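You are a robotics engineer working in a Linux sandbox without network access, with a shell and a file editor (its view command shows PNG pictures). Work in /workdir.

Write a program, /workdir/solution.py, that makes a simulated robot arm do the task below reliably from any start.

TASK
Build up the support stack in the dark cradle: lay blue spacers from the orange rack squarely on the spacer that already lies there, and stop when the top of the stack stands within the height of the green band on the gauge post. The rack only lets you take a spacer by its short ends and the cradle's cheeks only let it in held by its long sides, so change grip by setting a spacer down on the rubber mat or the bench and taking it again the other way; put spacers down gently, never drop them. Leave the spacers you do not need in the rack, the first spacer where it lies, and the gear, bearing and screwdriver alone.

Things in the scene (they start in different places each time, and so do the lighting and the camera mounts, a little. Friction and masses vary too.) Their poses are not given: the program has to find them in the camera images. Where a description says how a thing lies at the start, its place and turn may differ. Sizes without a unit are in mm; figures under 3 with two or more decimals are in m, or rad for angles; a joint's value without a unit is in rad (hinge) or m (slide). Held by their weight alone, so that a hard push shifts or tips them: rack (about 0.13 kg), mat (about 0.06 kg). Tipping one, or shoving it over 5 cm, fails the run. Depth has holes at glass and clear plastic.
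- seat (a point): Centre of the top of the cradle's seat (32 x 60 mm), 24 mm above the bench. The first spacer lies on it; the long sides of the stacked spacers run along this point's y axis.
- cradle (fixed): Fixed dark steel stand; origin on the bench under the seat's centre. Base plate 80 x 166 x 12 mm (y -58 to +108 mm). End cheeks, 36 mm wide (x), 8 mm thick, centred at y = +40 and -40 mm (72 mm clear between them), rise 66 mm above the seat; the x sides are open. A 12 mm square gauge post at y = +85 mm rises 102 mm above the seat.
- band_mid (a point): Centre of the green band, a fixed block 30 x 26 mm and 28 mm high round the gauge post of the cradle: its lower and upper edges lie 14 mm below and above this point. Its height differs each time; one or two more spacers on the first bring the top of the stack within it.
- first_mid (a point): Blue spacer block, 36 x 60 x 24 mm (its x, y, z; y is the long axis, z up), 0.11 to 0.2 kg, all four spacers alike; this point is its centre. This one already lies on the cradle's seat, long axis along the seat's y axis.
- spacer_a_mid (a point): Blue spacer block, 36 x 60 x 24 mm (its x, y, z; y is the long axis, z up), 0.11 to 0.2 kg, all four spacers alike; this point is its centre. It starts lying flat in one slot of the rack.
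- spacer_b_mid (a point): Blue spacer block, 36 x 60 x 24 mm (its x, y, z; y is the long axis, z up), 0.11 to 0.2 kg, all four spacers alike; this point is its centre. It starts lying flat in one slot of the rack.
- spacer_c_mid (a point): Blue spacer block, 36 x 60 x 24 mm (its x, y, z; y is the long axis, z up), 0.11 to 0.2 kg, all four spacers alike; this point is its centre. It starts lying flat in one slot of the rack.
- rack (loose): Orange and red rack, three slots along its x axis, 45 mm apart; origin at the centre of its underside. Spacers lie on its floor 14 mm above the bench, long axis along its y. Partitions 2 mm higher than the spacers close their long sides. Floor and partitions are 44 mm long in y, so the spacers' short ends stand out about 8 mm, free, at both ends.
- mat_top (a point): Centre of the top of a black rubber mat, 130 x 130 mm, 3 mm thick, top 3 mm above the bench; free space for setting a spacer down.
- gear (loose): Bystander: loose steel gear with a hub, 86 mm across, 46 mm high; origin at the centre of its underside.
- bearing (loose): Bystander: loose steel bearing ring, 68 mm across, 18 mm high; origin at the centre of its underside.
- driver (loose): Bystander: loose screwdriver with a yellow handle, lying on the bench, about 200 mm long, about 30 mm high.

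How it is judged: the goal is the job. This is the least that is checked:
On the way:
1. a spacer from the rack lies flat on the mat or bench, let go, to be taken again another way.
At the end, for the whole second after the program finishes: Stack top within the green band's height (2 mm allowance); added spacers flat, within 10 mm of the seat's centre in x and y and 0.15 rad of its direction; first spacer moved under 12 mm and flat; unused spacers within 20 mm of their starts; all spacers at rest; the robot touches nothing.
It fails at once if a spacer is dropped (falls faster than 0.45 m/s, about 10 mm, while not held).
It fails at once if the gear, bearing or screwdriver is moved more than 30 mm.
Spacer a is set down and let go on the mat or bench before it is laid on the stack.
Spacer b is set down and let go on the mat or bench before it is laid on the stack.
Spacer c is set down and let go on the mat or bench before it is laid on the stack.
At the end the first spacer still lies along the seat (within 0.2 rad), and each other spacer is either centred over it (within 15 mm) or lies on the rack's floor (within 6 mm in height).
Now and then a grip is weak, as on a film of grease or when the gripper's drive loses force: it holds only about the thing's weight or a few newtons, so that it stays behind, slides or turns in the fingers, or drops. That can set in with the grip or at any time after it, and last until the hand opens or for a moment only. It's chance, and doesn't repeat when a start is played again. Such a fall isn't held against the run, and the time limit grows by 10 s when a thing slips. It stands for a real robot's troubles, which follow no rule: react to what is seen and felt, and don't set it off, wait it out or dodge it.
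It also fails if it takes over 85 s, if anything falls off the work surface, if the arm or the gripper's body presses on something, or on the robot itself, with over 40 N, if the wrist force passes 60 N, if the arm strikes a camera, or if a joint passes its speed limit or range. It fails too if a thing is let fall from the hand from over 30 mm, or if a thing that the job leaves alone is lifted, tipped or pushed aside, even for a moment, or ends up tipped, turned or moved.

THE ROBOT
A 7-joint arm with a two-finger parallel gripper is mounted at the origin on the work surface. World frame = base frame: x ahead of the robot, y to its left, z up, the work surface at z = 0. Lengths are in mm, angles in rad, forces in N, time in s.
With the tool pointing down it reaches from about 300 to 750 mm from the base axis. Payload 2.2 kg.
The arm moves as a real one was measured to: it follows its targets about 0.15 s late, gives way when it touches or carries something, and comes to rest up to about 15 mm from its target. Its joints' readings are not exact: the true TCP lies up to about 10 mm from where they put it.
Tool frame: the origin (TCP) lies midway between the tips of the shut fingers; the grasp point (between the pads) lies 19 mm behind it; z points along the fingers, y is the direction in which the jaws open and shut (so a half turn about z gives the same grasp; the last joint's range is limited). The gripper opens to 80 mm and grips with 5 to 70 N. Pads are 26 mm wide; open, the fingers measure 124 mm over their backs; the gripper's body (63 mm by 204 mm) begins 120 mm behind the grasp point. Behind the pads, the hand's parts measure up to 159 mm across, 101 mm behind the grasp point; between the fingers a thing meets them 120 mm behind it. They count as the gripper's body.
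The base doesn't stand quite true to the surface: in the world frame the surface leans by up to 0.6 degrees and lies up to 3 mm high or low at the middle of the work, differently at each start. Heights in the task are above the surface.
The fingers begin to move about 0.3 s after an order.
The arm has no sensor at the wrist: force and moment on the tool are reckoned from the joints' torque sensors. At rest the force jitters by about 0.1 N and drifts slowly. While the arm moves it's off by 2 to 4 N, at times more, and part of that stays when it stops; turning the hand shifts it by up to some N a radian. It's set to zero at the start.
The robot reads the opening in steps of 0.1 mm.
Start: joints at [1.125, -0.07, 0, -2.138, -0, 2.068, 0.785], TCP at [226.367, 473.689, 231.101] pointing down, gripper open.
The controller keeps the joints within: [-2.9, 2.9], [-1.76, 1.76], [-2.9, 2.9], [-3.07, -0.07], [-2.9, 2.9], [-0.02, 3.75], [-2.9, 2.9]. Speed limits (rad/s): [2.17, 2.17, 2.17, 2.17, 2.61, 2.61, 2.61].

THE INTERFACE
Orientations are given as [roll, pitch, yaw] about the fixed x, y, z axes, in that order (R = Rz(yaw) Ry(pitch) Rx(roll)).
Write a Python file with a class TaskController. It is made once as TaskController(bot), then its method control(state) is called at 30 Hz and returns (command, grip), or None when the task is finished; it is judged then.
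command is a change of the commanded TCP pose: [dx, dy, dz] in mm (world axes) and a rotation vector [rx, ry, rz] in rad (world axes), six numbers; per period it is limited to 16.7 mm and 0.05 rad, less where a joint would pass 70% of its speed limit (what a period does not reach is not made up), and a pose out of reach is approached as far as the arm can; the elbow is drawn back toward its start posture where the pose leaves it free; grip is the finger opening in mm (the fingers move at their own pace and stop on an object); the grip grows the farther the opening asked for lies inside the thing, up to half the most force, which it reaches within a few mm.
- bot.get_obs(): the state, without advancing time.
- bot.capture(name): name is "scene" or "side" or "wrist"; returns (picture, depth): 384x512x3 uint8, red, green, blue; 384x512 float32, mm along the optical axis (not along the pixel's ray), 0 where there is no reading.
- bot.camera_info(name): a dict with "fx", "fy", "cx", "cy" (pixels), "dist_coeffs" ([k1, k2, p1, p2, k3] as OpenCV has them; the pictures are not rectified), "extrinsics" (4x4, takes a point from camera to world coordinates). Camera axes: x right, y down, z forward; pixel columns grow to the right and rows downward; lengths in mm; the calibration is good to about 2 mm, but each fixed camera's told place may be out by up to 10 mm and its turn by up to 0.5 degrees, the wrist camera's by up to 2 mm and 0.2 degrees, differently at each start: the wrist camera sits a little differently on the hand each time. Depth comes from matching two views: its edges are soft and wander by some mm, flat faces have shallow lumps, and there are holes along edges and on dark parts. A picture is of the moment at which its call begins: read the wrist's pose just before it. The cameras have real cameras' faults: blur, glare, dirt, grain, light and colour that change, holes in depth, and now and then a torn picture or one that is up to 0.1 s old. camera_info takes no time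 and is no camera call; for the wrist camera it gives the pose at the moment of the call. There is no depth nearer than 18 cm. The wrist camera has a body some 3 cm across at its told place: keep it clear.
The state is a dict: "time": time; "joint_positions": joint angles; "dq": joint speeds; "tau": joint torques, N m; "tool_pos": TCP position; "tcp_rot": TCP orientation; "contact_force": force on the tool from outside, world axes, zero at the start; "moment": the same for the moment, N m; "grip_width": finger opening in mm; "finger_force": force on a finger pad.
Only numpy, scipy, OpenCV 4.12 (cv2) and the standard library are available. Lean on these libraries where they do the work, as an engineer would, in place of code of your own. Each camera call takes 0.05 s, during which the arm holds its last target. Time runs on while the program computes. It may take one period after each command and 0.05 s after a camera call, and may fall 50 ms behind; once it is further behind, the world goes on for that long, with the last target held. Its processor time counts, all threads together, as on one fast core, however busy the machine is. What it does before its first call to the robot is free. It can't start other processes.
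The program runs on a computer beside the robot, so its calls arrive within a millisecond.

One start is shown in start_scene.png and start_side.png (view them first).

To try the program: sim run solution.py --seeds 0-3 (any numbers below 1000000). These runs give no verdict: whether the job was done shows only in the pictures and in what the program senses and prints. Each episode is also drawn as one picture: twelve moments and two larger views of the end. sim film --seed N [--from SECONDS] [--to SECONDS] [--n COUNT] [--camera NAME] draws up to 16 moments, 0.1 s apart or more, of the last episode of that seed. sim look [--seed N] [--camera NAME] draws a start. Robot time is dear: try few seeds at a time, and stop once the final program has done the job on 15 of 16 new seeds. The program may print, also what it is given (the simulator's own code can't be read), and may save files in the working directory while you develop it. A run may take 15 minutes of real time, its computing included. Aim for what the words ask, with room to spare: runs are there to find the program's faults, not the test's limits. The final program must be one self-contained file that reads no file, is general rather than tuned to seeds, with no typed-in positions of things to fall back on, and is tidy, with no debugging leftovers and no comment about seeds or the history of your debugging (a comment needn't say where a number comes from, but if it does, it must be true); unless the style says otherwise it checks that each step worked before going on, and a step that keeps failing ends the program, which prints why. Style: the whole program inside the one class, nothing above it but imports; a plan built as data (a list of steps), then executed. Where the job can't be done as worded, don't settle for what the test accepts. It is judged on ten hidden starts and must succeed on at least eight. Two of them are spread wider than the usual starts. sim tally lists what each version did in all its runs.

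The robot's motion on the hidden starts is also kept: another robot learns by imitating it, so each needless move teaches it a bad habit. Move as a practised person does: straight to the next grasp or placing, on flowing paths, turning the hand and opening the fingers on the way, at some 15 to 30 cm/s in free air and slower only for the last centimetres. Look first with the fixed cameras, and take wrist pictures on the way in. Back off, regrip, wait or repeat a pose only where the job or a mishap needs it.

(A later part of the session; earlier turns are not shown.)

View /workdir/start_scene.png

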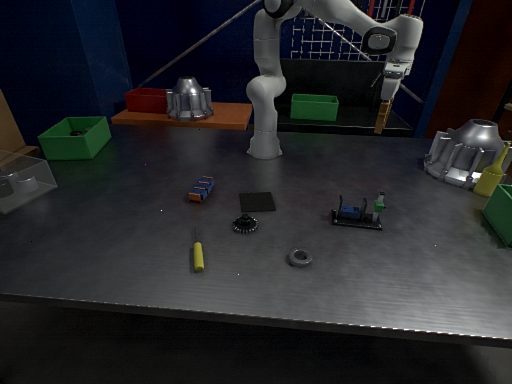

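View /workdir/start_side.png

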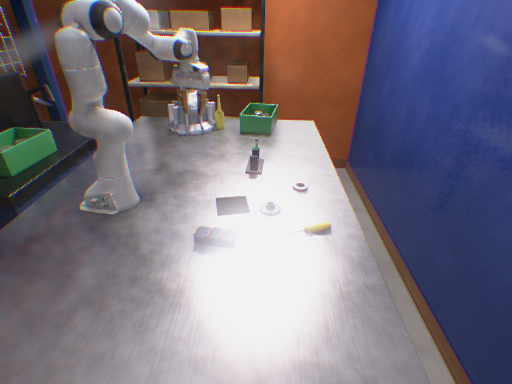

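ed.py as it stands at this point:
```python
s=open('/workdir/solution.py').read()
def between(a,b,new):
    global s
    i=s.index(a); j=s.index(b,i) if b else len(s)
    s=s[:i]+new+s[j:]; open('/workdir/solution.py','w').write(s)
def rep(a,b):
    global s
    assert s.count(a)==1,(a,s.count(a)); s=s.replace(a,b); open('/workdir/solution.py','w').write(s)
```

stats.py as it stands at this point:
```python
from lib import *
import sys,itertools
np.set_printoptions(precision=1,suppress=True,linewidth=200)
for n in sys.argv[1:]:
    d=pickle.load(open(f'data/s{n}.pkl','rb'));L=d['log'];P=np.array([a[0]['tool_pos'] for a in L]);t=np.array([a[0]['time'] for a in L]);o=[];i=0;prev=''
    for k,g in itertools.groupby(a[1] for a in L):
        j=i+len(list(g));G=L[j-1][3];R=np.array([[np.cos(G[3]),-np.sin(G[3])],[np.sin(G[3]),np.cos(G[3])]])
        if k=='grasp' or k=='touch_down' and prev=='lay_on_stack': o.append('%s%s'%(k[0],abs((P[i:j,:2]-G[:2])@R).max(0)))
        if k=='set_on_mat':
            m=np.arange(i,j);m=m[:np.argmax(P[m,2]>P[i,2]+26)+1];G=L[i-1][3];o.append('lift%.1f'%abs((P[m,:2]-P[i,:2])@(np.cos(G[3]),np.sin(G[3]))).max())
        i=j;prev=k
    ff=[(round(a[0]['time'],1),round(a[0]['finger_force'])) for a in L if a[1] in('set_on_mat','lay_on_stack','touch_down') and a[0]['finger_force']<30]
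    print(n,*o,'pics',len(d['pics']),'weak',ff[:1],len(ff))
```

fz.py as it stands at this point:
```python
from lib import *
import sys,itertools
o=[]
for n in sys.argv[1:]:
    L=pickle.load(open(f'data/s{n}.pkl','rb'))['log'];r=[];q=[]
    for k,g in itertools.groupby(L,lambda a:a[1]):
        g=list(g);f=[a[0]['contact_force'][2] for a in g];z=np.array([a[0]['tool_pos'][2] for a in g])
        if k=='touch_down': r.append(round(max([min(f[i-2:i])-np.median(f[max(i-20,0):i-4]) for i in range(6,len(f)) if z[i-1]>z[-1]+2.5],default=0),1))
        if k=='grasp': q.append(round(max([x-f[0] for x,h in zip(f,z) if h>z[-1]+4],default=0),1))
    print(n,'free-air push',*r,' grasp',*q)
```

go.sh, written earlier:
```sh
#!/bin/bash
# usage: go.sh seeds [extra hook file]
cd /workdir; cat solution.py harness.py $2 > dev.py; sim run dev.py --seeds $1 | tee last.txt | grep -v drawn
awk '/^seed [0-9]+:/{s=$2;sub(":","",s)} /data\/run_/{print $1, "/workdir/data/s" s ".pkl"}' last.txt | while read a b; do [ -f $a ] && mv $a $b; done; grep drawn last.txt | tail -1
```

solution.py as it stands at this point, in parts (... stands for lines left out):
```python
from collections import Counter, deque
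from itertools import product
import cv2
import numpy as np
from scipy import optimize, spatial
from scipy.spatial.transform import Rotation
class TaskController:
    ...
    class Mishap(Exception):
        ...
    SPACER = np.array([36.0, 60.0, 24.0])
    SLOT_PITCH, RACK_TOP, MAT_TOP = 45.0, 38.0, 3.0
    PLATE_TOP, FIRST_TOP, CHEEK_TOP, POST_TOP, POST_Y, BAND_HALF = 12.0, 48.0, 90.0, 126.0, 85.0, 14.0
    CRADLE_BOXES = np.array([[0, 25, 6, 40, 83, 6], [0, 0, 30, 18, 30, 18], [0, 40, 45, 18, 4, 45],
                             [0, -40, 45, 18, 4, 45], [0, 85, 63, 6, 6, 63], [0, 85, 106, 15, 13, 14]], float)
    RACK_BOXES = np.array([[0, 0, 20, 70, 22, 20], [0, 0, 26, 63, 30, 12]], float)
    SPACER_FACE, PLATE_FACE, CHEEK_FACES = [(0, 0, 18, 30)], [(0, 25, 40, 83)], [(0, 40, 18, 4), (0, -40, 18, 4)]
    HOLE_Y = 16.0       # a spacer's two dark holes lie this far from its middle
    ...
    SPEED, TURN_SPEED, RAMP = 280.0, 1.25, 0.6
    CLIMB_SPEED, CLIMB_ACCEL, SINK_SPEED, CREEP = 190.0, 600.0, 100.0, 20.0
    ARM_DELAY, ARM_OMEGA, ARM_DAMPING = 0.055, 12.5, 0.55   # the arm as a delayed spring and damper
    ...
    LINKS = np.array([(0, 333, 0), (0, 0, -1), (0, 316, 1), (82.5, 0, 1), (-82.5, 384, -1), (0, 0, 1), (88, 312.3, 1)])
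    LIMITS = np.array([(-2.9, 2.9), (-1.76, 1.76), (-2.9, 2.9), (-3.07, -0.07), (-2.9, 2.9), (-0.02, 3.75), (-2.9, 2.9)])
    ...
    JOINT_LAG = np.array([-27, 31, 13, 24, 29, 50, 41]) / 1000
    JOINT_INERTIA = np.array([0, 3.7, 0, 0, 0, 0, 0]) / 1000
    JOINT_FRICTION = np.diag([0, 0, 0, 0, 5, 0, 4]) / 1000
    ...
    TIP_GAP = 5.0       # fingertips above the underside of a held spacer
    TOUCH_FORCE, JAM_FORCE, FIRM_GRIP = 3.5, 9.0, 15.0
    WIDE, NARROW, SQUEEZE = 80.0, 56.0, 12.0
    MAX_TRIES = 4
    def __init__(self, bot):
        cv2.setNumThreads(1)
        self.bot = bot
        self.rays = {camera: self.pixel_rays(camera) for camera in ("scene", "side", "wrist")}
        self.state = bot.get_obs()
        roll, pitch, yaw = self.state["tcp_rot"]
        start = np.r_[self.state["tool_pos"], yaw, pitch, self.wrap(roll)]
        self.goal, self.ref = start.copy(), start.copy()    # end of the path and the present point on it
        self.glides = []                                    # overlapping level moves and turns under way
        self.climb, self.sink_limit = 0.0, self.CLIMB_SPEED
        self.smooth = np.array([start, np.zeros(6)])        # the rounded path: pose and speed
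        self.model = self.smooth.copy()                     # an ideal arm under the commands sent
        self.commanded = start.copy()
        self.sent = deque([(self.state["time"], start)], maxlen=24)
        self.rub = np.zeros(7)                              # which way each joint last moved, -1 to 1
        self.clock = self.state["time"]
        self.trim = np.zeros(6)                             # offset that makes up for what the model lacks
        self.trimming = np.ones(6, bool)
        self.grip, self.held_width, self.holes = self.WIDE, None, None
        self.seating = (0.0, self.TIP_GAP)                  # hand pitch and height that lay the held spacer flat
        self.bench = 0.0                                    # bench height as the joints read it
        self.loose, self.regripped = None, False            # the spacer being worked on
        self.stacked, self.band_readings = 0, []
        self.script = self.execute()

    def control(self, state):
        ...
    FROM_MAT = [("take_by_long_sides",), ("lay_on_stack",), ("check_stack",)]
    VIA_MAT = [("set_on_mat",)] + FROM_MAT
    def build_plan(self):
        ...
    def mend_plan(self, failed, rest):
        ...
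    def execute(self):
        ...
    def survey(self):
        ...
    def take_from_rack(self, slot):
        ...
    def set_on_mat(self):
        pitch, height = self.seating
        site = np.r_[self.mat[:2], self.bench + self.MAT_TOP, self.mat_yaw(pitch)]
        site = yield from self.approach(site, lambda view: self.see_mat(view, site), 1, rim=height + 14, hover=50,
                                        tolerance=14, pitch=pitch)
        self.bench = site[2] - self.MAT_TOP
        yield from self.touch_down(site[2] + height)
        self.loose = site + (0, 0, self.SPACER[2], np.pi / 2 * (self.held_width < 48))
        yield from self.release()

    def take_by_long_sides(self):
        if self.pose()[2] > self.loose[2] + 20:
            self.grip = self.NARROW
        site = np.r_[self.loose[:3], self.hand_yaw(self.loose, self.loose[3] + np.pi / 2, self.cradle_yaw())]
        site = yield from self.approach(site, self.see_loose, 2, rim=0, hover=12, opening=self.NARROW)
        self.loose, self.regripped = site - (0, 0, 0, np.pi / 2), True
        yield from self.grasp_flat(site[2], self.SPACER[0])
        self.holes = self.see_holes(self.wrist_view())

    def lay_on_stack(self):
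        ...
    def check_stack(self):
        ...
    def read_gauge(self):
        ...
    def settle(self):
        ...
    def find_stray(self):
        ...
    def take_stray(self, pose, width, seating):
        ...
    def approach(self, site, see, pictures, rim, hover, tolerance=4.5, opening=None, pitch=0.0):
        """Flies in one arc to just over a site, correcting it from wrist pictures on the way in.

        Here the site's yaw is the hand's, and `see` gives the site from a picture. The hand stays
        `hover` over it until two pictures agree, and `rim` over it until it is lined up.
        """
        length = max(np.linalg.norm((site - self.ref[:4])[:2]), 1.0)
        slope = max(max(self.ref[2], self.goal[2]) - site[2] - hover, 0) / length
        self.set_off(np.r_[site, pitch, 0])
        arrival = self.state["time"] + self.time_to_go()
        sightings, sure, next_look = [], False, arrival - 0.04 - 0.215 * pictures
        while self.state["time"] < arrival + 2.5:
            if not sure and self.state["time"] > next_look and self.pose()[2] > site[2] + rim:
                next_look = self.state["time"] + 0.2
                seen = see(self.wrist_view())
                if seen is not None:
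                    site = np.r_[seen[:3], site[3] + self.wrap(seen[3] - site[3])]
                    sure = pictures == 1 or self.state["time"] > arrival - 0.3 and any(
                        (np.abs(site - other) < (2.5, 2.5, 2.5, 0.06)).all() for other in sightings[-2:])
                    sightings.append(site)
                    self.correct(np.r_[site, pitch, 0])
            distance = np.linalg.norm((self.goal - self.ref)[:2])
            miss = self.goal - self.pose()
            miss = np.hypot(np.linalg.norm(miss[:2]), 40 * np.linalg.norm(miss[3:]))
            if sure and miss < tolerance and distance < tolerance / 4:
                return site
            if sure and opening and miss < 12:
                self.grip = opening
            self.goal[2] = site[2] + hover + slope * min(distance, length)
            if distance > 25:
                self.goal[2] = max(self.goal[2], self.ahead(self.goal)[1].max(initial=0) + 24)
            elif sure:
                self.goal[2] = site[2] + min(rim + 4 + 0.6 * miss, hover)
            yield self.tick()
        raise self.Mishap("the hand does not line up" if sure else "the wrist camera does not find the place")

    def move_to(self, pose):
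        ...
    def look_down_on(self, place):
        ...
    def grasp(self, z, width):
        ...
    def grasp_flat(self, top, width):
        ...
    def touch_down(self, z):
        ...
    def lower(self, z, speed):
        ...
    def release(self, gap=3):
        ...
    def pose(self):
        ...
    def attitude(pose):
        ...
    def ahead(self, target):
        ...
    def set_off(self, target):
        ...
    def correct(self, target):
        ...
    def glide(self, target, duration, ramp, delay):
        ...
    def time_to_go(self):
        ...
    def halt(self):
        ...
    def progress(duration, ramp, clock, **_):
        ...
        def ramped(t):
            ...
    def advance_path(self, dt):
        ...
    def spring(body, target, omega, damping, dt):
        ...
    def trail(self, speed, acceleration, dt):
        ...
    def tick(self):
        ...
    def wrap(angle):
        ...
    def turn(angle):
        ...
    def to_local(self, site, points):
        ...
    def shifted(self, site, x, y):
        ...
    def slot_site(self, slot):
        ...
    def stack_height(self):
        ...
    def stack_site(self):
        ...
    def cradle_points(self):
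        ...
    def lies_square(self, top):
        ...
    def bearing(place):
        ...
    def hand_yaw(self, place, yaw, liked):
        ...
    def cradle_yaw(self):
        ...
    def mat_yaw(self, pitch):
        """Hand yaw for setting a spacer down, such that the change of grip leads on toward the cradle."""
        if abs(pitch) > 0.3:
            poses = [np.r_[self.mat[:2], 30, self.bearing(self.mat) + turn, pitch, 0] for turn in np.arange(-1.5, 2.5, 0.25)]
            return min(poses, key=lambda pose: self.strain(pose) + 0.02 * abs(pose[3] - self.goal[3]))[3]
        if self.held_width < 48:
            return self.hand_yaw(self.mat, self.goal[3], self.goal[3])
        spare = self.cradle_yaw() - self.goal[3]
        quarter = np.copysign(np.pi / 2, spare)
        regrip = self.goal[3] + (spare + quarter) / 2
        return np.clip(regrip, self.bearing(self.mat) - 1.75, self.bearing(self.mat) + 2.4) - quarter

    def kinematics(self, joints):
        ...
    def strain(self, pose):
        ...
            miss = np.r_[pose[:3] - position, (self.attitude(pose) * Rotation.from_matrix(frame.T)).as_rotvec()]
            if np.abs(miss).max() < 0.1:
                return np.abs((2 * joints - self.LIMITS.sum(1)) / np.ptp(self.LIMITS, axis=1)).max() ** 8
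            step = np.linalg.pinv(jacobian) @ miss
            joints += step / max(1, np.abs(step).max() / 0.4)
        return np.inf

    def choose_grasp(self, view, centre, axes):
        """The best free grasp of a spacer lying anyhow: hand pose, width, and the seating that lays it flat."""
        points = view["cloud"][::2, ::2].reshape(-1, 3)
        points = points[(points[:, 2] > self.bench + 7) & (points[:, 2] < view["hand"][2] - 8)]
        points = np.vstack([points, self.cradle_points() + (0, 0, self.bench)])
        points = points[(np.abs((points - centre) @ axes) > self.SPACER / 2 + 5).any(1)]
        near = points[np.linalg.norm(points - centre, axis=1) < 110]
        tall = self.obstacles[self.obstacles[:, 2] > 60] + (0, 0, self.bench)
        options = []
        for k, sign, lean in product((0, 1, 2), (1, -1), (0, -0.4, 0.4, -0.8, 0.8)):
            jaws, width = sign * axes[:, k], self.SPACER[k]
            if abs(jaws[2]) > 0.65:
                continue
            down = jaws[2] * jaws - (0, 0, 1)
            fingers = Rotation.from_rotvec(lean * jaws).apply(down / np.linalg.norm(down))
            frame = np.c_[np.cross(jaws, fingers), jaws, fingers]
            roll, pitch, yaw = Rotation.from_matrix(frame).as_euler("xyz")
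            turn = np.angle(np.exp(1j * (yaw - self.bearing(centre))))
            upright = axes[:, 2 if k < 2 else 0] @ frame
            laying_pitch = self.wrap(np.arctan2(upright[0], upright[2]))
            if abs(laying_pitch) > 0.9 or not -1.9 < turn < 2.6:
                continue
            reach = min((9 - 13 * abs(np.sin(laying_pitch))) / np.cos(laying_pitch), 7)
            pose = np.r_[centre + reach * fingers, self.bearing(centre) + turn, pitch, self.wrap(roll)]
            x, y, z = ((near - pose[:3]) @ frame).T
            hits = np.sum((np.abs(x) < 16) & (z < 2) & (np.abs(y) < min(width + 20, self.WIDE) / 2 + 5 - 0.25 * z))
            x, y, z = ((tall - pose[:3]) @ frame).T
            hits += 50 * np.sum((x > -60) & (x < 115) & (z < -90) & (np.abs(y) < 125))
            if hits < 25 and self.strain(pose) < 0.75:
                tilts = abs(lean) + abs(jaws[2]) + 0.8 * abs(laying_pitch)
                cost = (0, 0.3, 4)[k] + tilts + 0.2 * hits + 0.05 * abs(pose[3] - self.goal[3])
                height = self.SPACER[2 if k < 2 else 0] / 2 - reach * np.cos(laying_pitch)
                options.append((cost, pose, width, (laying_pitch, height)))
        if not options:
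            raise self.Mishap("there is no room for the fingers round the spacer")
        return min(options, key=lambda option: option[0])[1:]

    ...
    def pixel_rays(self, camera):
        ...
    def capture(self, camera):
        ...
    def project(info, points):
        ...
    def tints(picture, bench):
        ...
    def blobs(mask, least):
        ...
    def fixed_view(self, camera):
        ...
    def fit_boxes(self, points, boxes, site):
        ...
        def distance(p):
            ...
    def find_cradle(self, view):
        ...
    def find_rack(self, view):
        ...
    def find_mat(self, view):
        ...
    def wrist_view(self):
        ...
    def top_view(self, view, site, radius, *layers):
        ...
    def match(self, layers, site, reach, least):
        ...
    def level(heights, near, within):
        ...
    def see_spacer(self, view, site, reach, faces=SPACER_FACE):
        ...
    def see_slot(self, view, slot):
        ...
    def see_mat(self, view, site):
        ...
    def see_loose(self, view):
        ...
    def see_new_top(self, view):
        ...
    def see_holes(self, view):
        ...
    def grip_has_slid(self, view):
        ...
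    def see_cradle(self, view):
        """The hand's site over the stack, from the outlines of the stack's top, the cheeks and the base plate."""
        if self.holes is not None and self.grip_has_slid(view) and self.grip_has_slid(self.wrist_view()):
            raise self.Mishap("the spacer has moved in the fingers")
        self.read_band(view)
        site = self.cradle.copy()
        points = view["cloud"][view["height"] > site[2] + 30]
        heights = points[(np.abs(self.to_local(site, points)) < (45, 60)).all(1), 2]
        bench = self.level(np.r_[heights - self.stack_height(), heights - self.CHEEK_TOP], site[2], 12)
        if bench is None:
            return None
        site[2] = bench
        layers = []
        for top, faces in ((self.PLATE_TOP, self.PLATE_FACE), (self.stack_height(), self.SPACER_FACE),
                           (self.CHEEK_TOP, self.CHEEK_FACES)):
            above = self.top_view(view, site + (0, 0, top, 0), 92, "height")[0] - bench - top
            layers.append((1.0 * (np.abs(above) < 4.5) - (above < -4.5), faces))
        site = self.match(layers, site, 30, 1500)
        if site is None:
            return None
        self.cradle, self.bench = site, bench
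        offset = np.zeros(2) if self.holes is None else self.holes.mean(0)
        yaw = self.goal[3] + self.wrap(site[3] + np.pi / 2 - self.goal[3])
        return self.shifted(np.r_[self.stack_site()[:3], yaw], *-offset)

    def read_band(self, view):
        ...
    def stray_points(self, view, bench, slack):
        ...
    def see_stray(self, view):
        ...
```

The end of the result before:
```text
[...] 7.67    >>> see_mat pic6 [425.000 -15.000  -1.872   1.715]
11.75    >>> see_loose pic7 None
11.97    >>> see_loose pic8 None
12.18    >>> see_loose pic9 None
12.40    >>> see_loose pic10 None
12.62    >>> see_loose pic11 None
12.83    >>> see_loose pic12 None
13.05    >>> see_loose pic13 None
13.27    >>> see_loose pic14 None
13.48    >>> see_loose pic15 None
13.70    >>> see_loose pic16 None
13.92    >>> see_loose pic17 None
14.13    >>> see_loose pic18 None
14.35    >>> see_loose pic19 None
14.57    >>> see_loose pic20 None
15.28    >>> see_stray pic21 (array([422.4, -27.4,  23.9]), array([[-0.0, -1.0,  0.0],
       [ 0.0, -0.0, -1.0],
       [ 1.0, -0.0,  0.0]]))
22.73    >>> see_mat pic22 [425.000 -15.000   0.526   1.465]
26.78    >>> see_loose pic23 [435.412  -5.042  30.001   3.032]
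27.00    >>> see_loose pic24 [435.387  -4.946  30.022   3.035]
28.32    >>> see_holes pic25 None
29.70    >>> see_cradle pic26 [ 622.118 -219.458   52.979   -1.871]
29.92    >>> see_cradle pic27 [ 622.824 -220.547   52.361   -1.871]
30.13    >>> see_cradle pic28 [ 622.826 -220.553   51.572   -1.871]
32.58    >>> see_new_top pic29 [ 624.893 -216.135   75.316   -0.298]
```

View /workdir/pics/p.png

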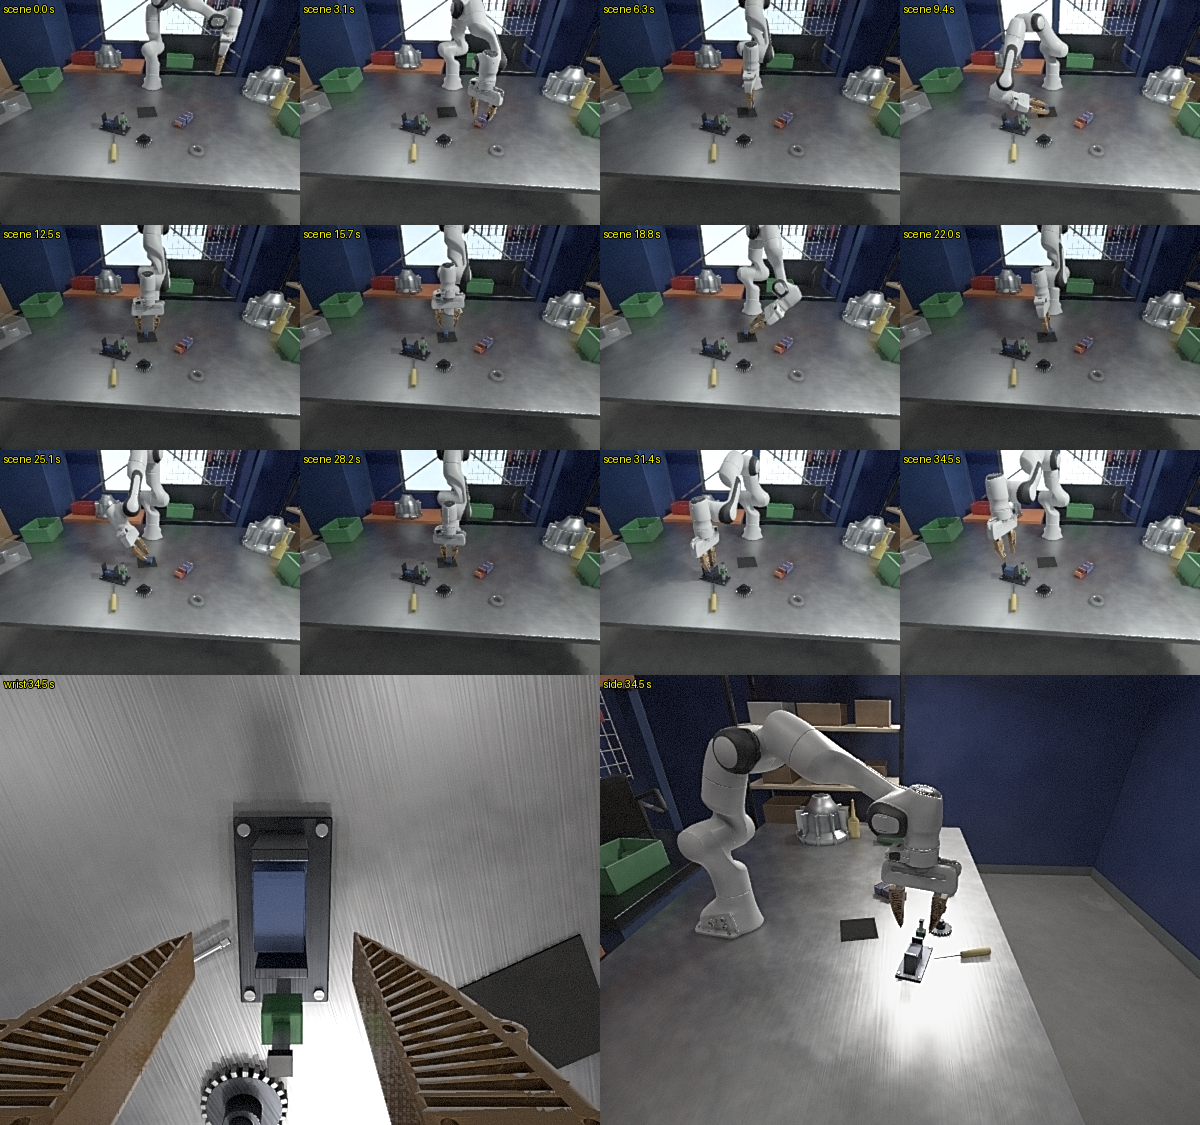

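```bash
cd /workdir; python3 - <<'EOF'
from ed import *
rep('''        self.holes = self.see_holes(self.wrist_view())
''','''        self.holes = self.see_holes(self.wrist_view())      # None if it has turned over in a fall
        self.offset = self.to_local(self.pose(), self.loose) if self.holes is None else self.holes.mean(0)
''')
rep('        offset = np.zeros(2) if self.holes is None else self.holes.mean(0)\n','')
rep('*-offset','*-self.offset')
rep('''        self.seating = (0.0, self.TIP_GAP) ''','''        self.offset = np.zeros(2)                           # the held spacer's middle, ahead and left of the TCP
        self.seating = (0.0, self.TIP_GAP) ''')
rep('''        yield from self.touch_down(site[2] + height)
''','''        yield from self.touch_down(site[2] + height - 8 * abs(pitch))     # heights are less sure with a tilted hand
''')
rep('''        tall = self.obstacles[self.obstacles[:, 2] > 60] + (0, 0, self.bench)
''','')
rep('''            x, y, z = ((tall - pose[:3]) @ frame).T
            hits += 50 * np.sum((x > -60) & (x < 115) & (z < -90) & (np.abs(y) < 125))
            if hits < 25 and''','''            if hits < 25 and not self.body_hits(pose) and''')
rep('''    def choose_grasp(''','''    def body_hits(self, pose):
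        """Whether the gripper's body or the camera would meet the cradle in this pose."""
        x, y, z = ((self.cradle_points() + (0, 0, self.bench) - pose[:3]) @ self.attitude(pose).as_matrix()).T
        body = (np.abs(x) < 45) & (np.abs(y) < np.where(z < -130, 115, 90)) & (z < -112)
        return np.any(body | (np.abs(x - 30) < 90) & (np.abs(y) < 65) & (z < -155))

    def choose_grasp(''')
rep('''            return min(poses, key=lambda pose: self.strain(pose) + 0.02 * abs(pose[3] - self.goal[3]))[3]''',
'''            return min(poses, key=lambda p: self.strain(p) + 9 * self.body_hits(p) + 0.02 * abs(p[3] - self.goal[3]))[3]''')
rep('arrival + 2.5:','arrival + (3.0 if sure else 1.6):')
EOF
./go.sh 10-17; python3 stats.py 10 11 12 13 14 15 16 17; python3 fz.py 10 11 12 13 14 15 16 17
```

```text
seed 10: ran (15.51 s, 0.23 s of it while the program computed)
  peaks (forces smoothed over 0.04 s; joint_speed as a share of its limit): {'wrist_N': 7.02, 'joint_speed': 0.49}
  printed:
    Done: 1 added, stack top at 72 mm, band from 66 to 94 mm.
    /workdir/data/run_199254.pkl band [79.63] t 14.2 td -0.4 | td -0.9 | top [-0.1 -0.4] z-0.9 a0.004
seed 11: ran (30.77 s, 0.23 s of it while the program computed)
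  peaks (forces smoothed over 0.04 s; joint_speed as a share of its limit): {'wrist_N': 8.12, 'joint_speed': 0.49}
  printed:
    Done: 2 added, stack top at 96 mm, band from 72 to 100 mm.
    /workdir/data/run_199248.pkl band [85.94 86.22 86.16] t 29.5 td -0.5 | td -0.8 | top [1.  0.1] z-0.8 a0.028 | td -1.0 | td -0.2 | top [2.9 0.7] z-0.5 a0.011
seed 12: ran (30.14 s, 0.23 s of it while the program computed)
  peaks (forces smoothed over 0.04 s; joint_speed as a share of its limit): {'wrist_N': 6.3, 'joint_speed': 0.49}
  printed:
    Done: 2 added, stack top at 96 mm, band from 73 to 101 mm.
    /workdir/data/run_201637.pkl band [87.47 87.5 ] t 28.8 td -0.2 | td 0.1 | top [1.3 0.4] z0.1 a0.014 | td 0.6 | td 0.3 | top [2.8 1.9] z0.3 a0.011
seed 13: ran (29.76 s, 0.28 s of it while the program computed)
  peaks (forces smoothed over 0.04 s; joint_speed as a share of its limit): {'wrist_N': 8.69, 'joint_speed': 0.49}
  printed:
    Done: 2 added, stack top at 96 mm, band from 75 to 103 mm.
    /workdir/data/run_196894.pkl band [89.5] t 28.4 td 3.4 | td -0.0 | top [ 1.3 -1.1] z0.1 a0.005 | td 1.5 | td 0.2 | top [3.1 0.5] z0.4 a0.005
seed 14: ran (16.62 s, 0.21 s of it while the program computed)
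  peaks (forces smoothed over 0.04 s; joint_speed as a share of its limit): {'wrist_N': 7.12, 'joint_speed': 0.53}
  printed:
    Done: 1 added, stack top at 72 mm, band from 55 to 83 mm.
    /workdir/data/run_201896.pkl band [69.25 69.33 69.08] t 15.3 td 0.6 | td -0.4 | top [-0. -1.] z-0.3 a0.015
seed 15: ran (29.14 s, 0.24 s of it while the program computed)
  peaks (forces smoothed over 0.04 s; joint_speed as a share of its limit): {'wrist_N': 5.53, 'joint_speed': 0.49}
  printed:
    Done: 2 added, stack top at 96 mm, band from 85 to 113 mm.
    /workdir/data/run_194177.pkl band [99.07 98.99 98.85] t 27.8 td 0.3 | td -0.9 | top [0.8 1.4] z-0.8 a0.016 | td 4.0 | td -0.2 | top [0.5 1.6] z-0.4 a0.028
seed 16: ran (29.61 s, 0.21 s of it while the program computed)
  peaks (forces smoothed over 0.04 s; joint_speed as a share of its limit): {'wrist_N': 7.77, 'joint_speed': 0.49}
  printed:
    Done: 2 added, stack top at 96 mm, band from 73 to 101 mm.
    /workdir/data/run_199878.pkl band [82.11 91.88] t 28.3 td 0.8 | td -0.3 | top [1.2 0. ] z-0.3 a0.002 | td 0.2 | td 0.2 | top [5.  0.3] z0.1 a0.011
seed 17: ran (29.94 s, 0.21 s of it while the program computed)
  peaks (forces smoothed over 0.04 s; joint_speed as a share of its limit): {'wrist_N': 7.28, 'joint_speed': 0.49}
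  printed:
    Done: 2 added, stack top at 96 mm, band from 76 to 104 mm.
    /workdir/data/run_197686.pkl band [89.77 89.81] t 28.6 td 0.2 | td -0.7 | top [0.3 0.7] z-0.8 a0.014 | td -0.6 | td -0.1 | top [ 3.8 -0.6] z-0.7 a0.009
8 run
seed 17 drawn, picture: /workdir/pics/film_38_17.png
10 g[2.2 3. ] lift4.8 g[2.1 6.3] t[1.9 5.3] pics 13 weak [] 0
11 g[3.8 4. ] lift1.8 g[2.6 4. ] t[2.2 3.9] g[3.5 5.8] lift2.1 g[1.7 6.1] t[2.6 4. ] pics 24 weak [] 0
12 g[5.  4.2] lift2.1 g[2.3 3.1] t[4.1 2.4] g[5.4 3.3] lift1.8 g[2.5 3.3] t[3.7 2.3] pics 23 weak [] 0
13 g[6.2 2. ] lift1.4 g[1.7 5.7] t[2.3 1.7] g[5.8 3.3] lift3.0 g[0.8 5.5] t[2.3 2.5] pics 23 weak [] 0
14 g[3.9 2.8] lift1.6 g[2.5 7.8] t[2.8 3. ] pics 13 weak [] 0
15 g[1.8 3.8] lift4.4 g[2.  5.3] t[2.3 3.1] g[3.7 3.9] lift3.3 g[1.4 4.8] t[2.2 3.2] pics 24 weak [(19.5, 9)] 2
16 g[4.2 6. ] lift1.9 g[1.4 5.1] t[2.  3.4] g[2.5 3.8] lift2.6 g[2.5 4.2] t[3.  3.3] pics 24 weak [] 0
17 g[4.3 3.2] lift4.4 g[2.5 5.1] t[1.7 4.3] g[4.4 3.5] lift3.4 g[1.9 4. ] t[2.1 4.9] pics 24 weak [] 0
10 free-air push 0.7 1.4  grasp 1.0 2.0
11 free-air push 0.2 1.3 0.6 0.8  grasp 1.9 1.5 2.2 2.1
12 free-air push 0.3 0.6 0.7 0.4  grasp 0.5 2.3 0.2 2.3
13 free-air push -0.7 3.6 0.4 1.8  grasp 2.6 3.6 0.0 1.6
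14 free-air push 0.2 2.3  grasp 1.9 1.4
15 free-air push 0.6 2.0 0.7 1.3  grasp 0.8 0.0 1.6 0.0
16 free-air push 1.1 1.2 0.5 1.8  grasp 0.0 2.6 0.0 0.7
17 free-air push 1.1 1.2 0.7 0.6  grasp 0.9 0.4 0.8 1.5
```

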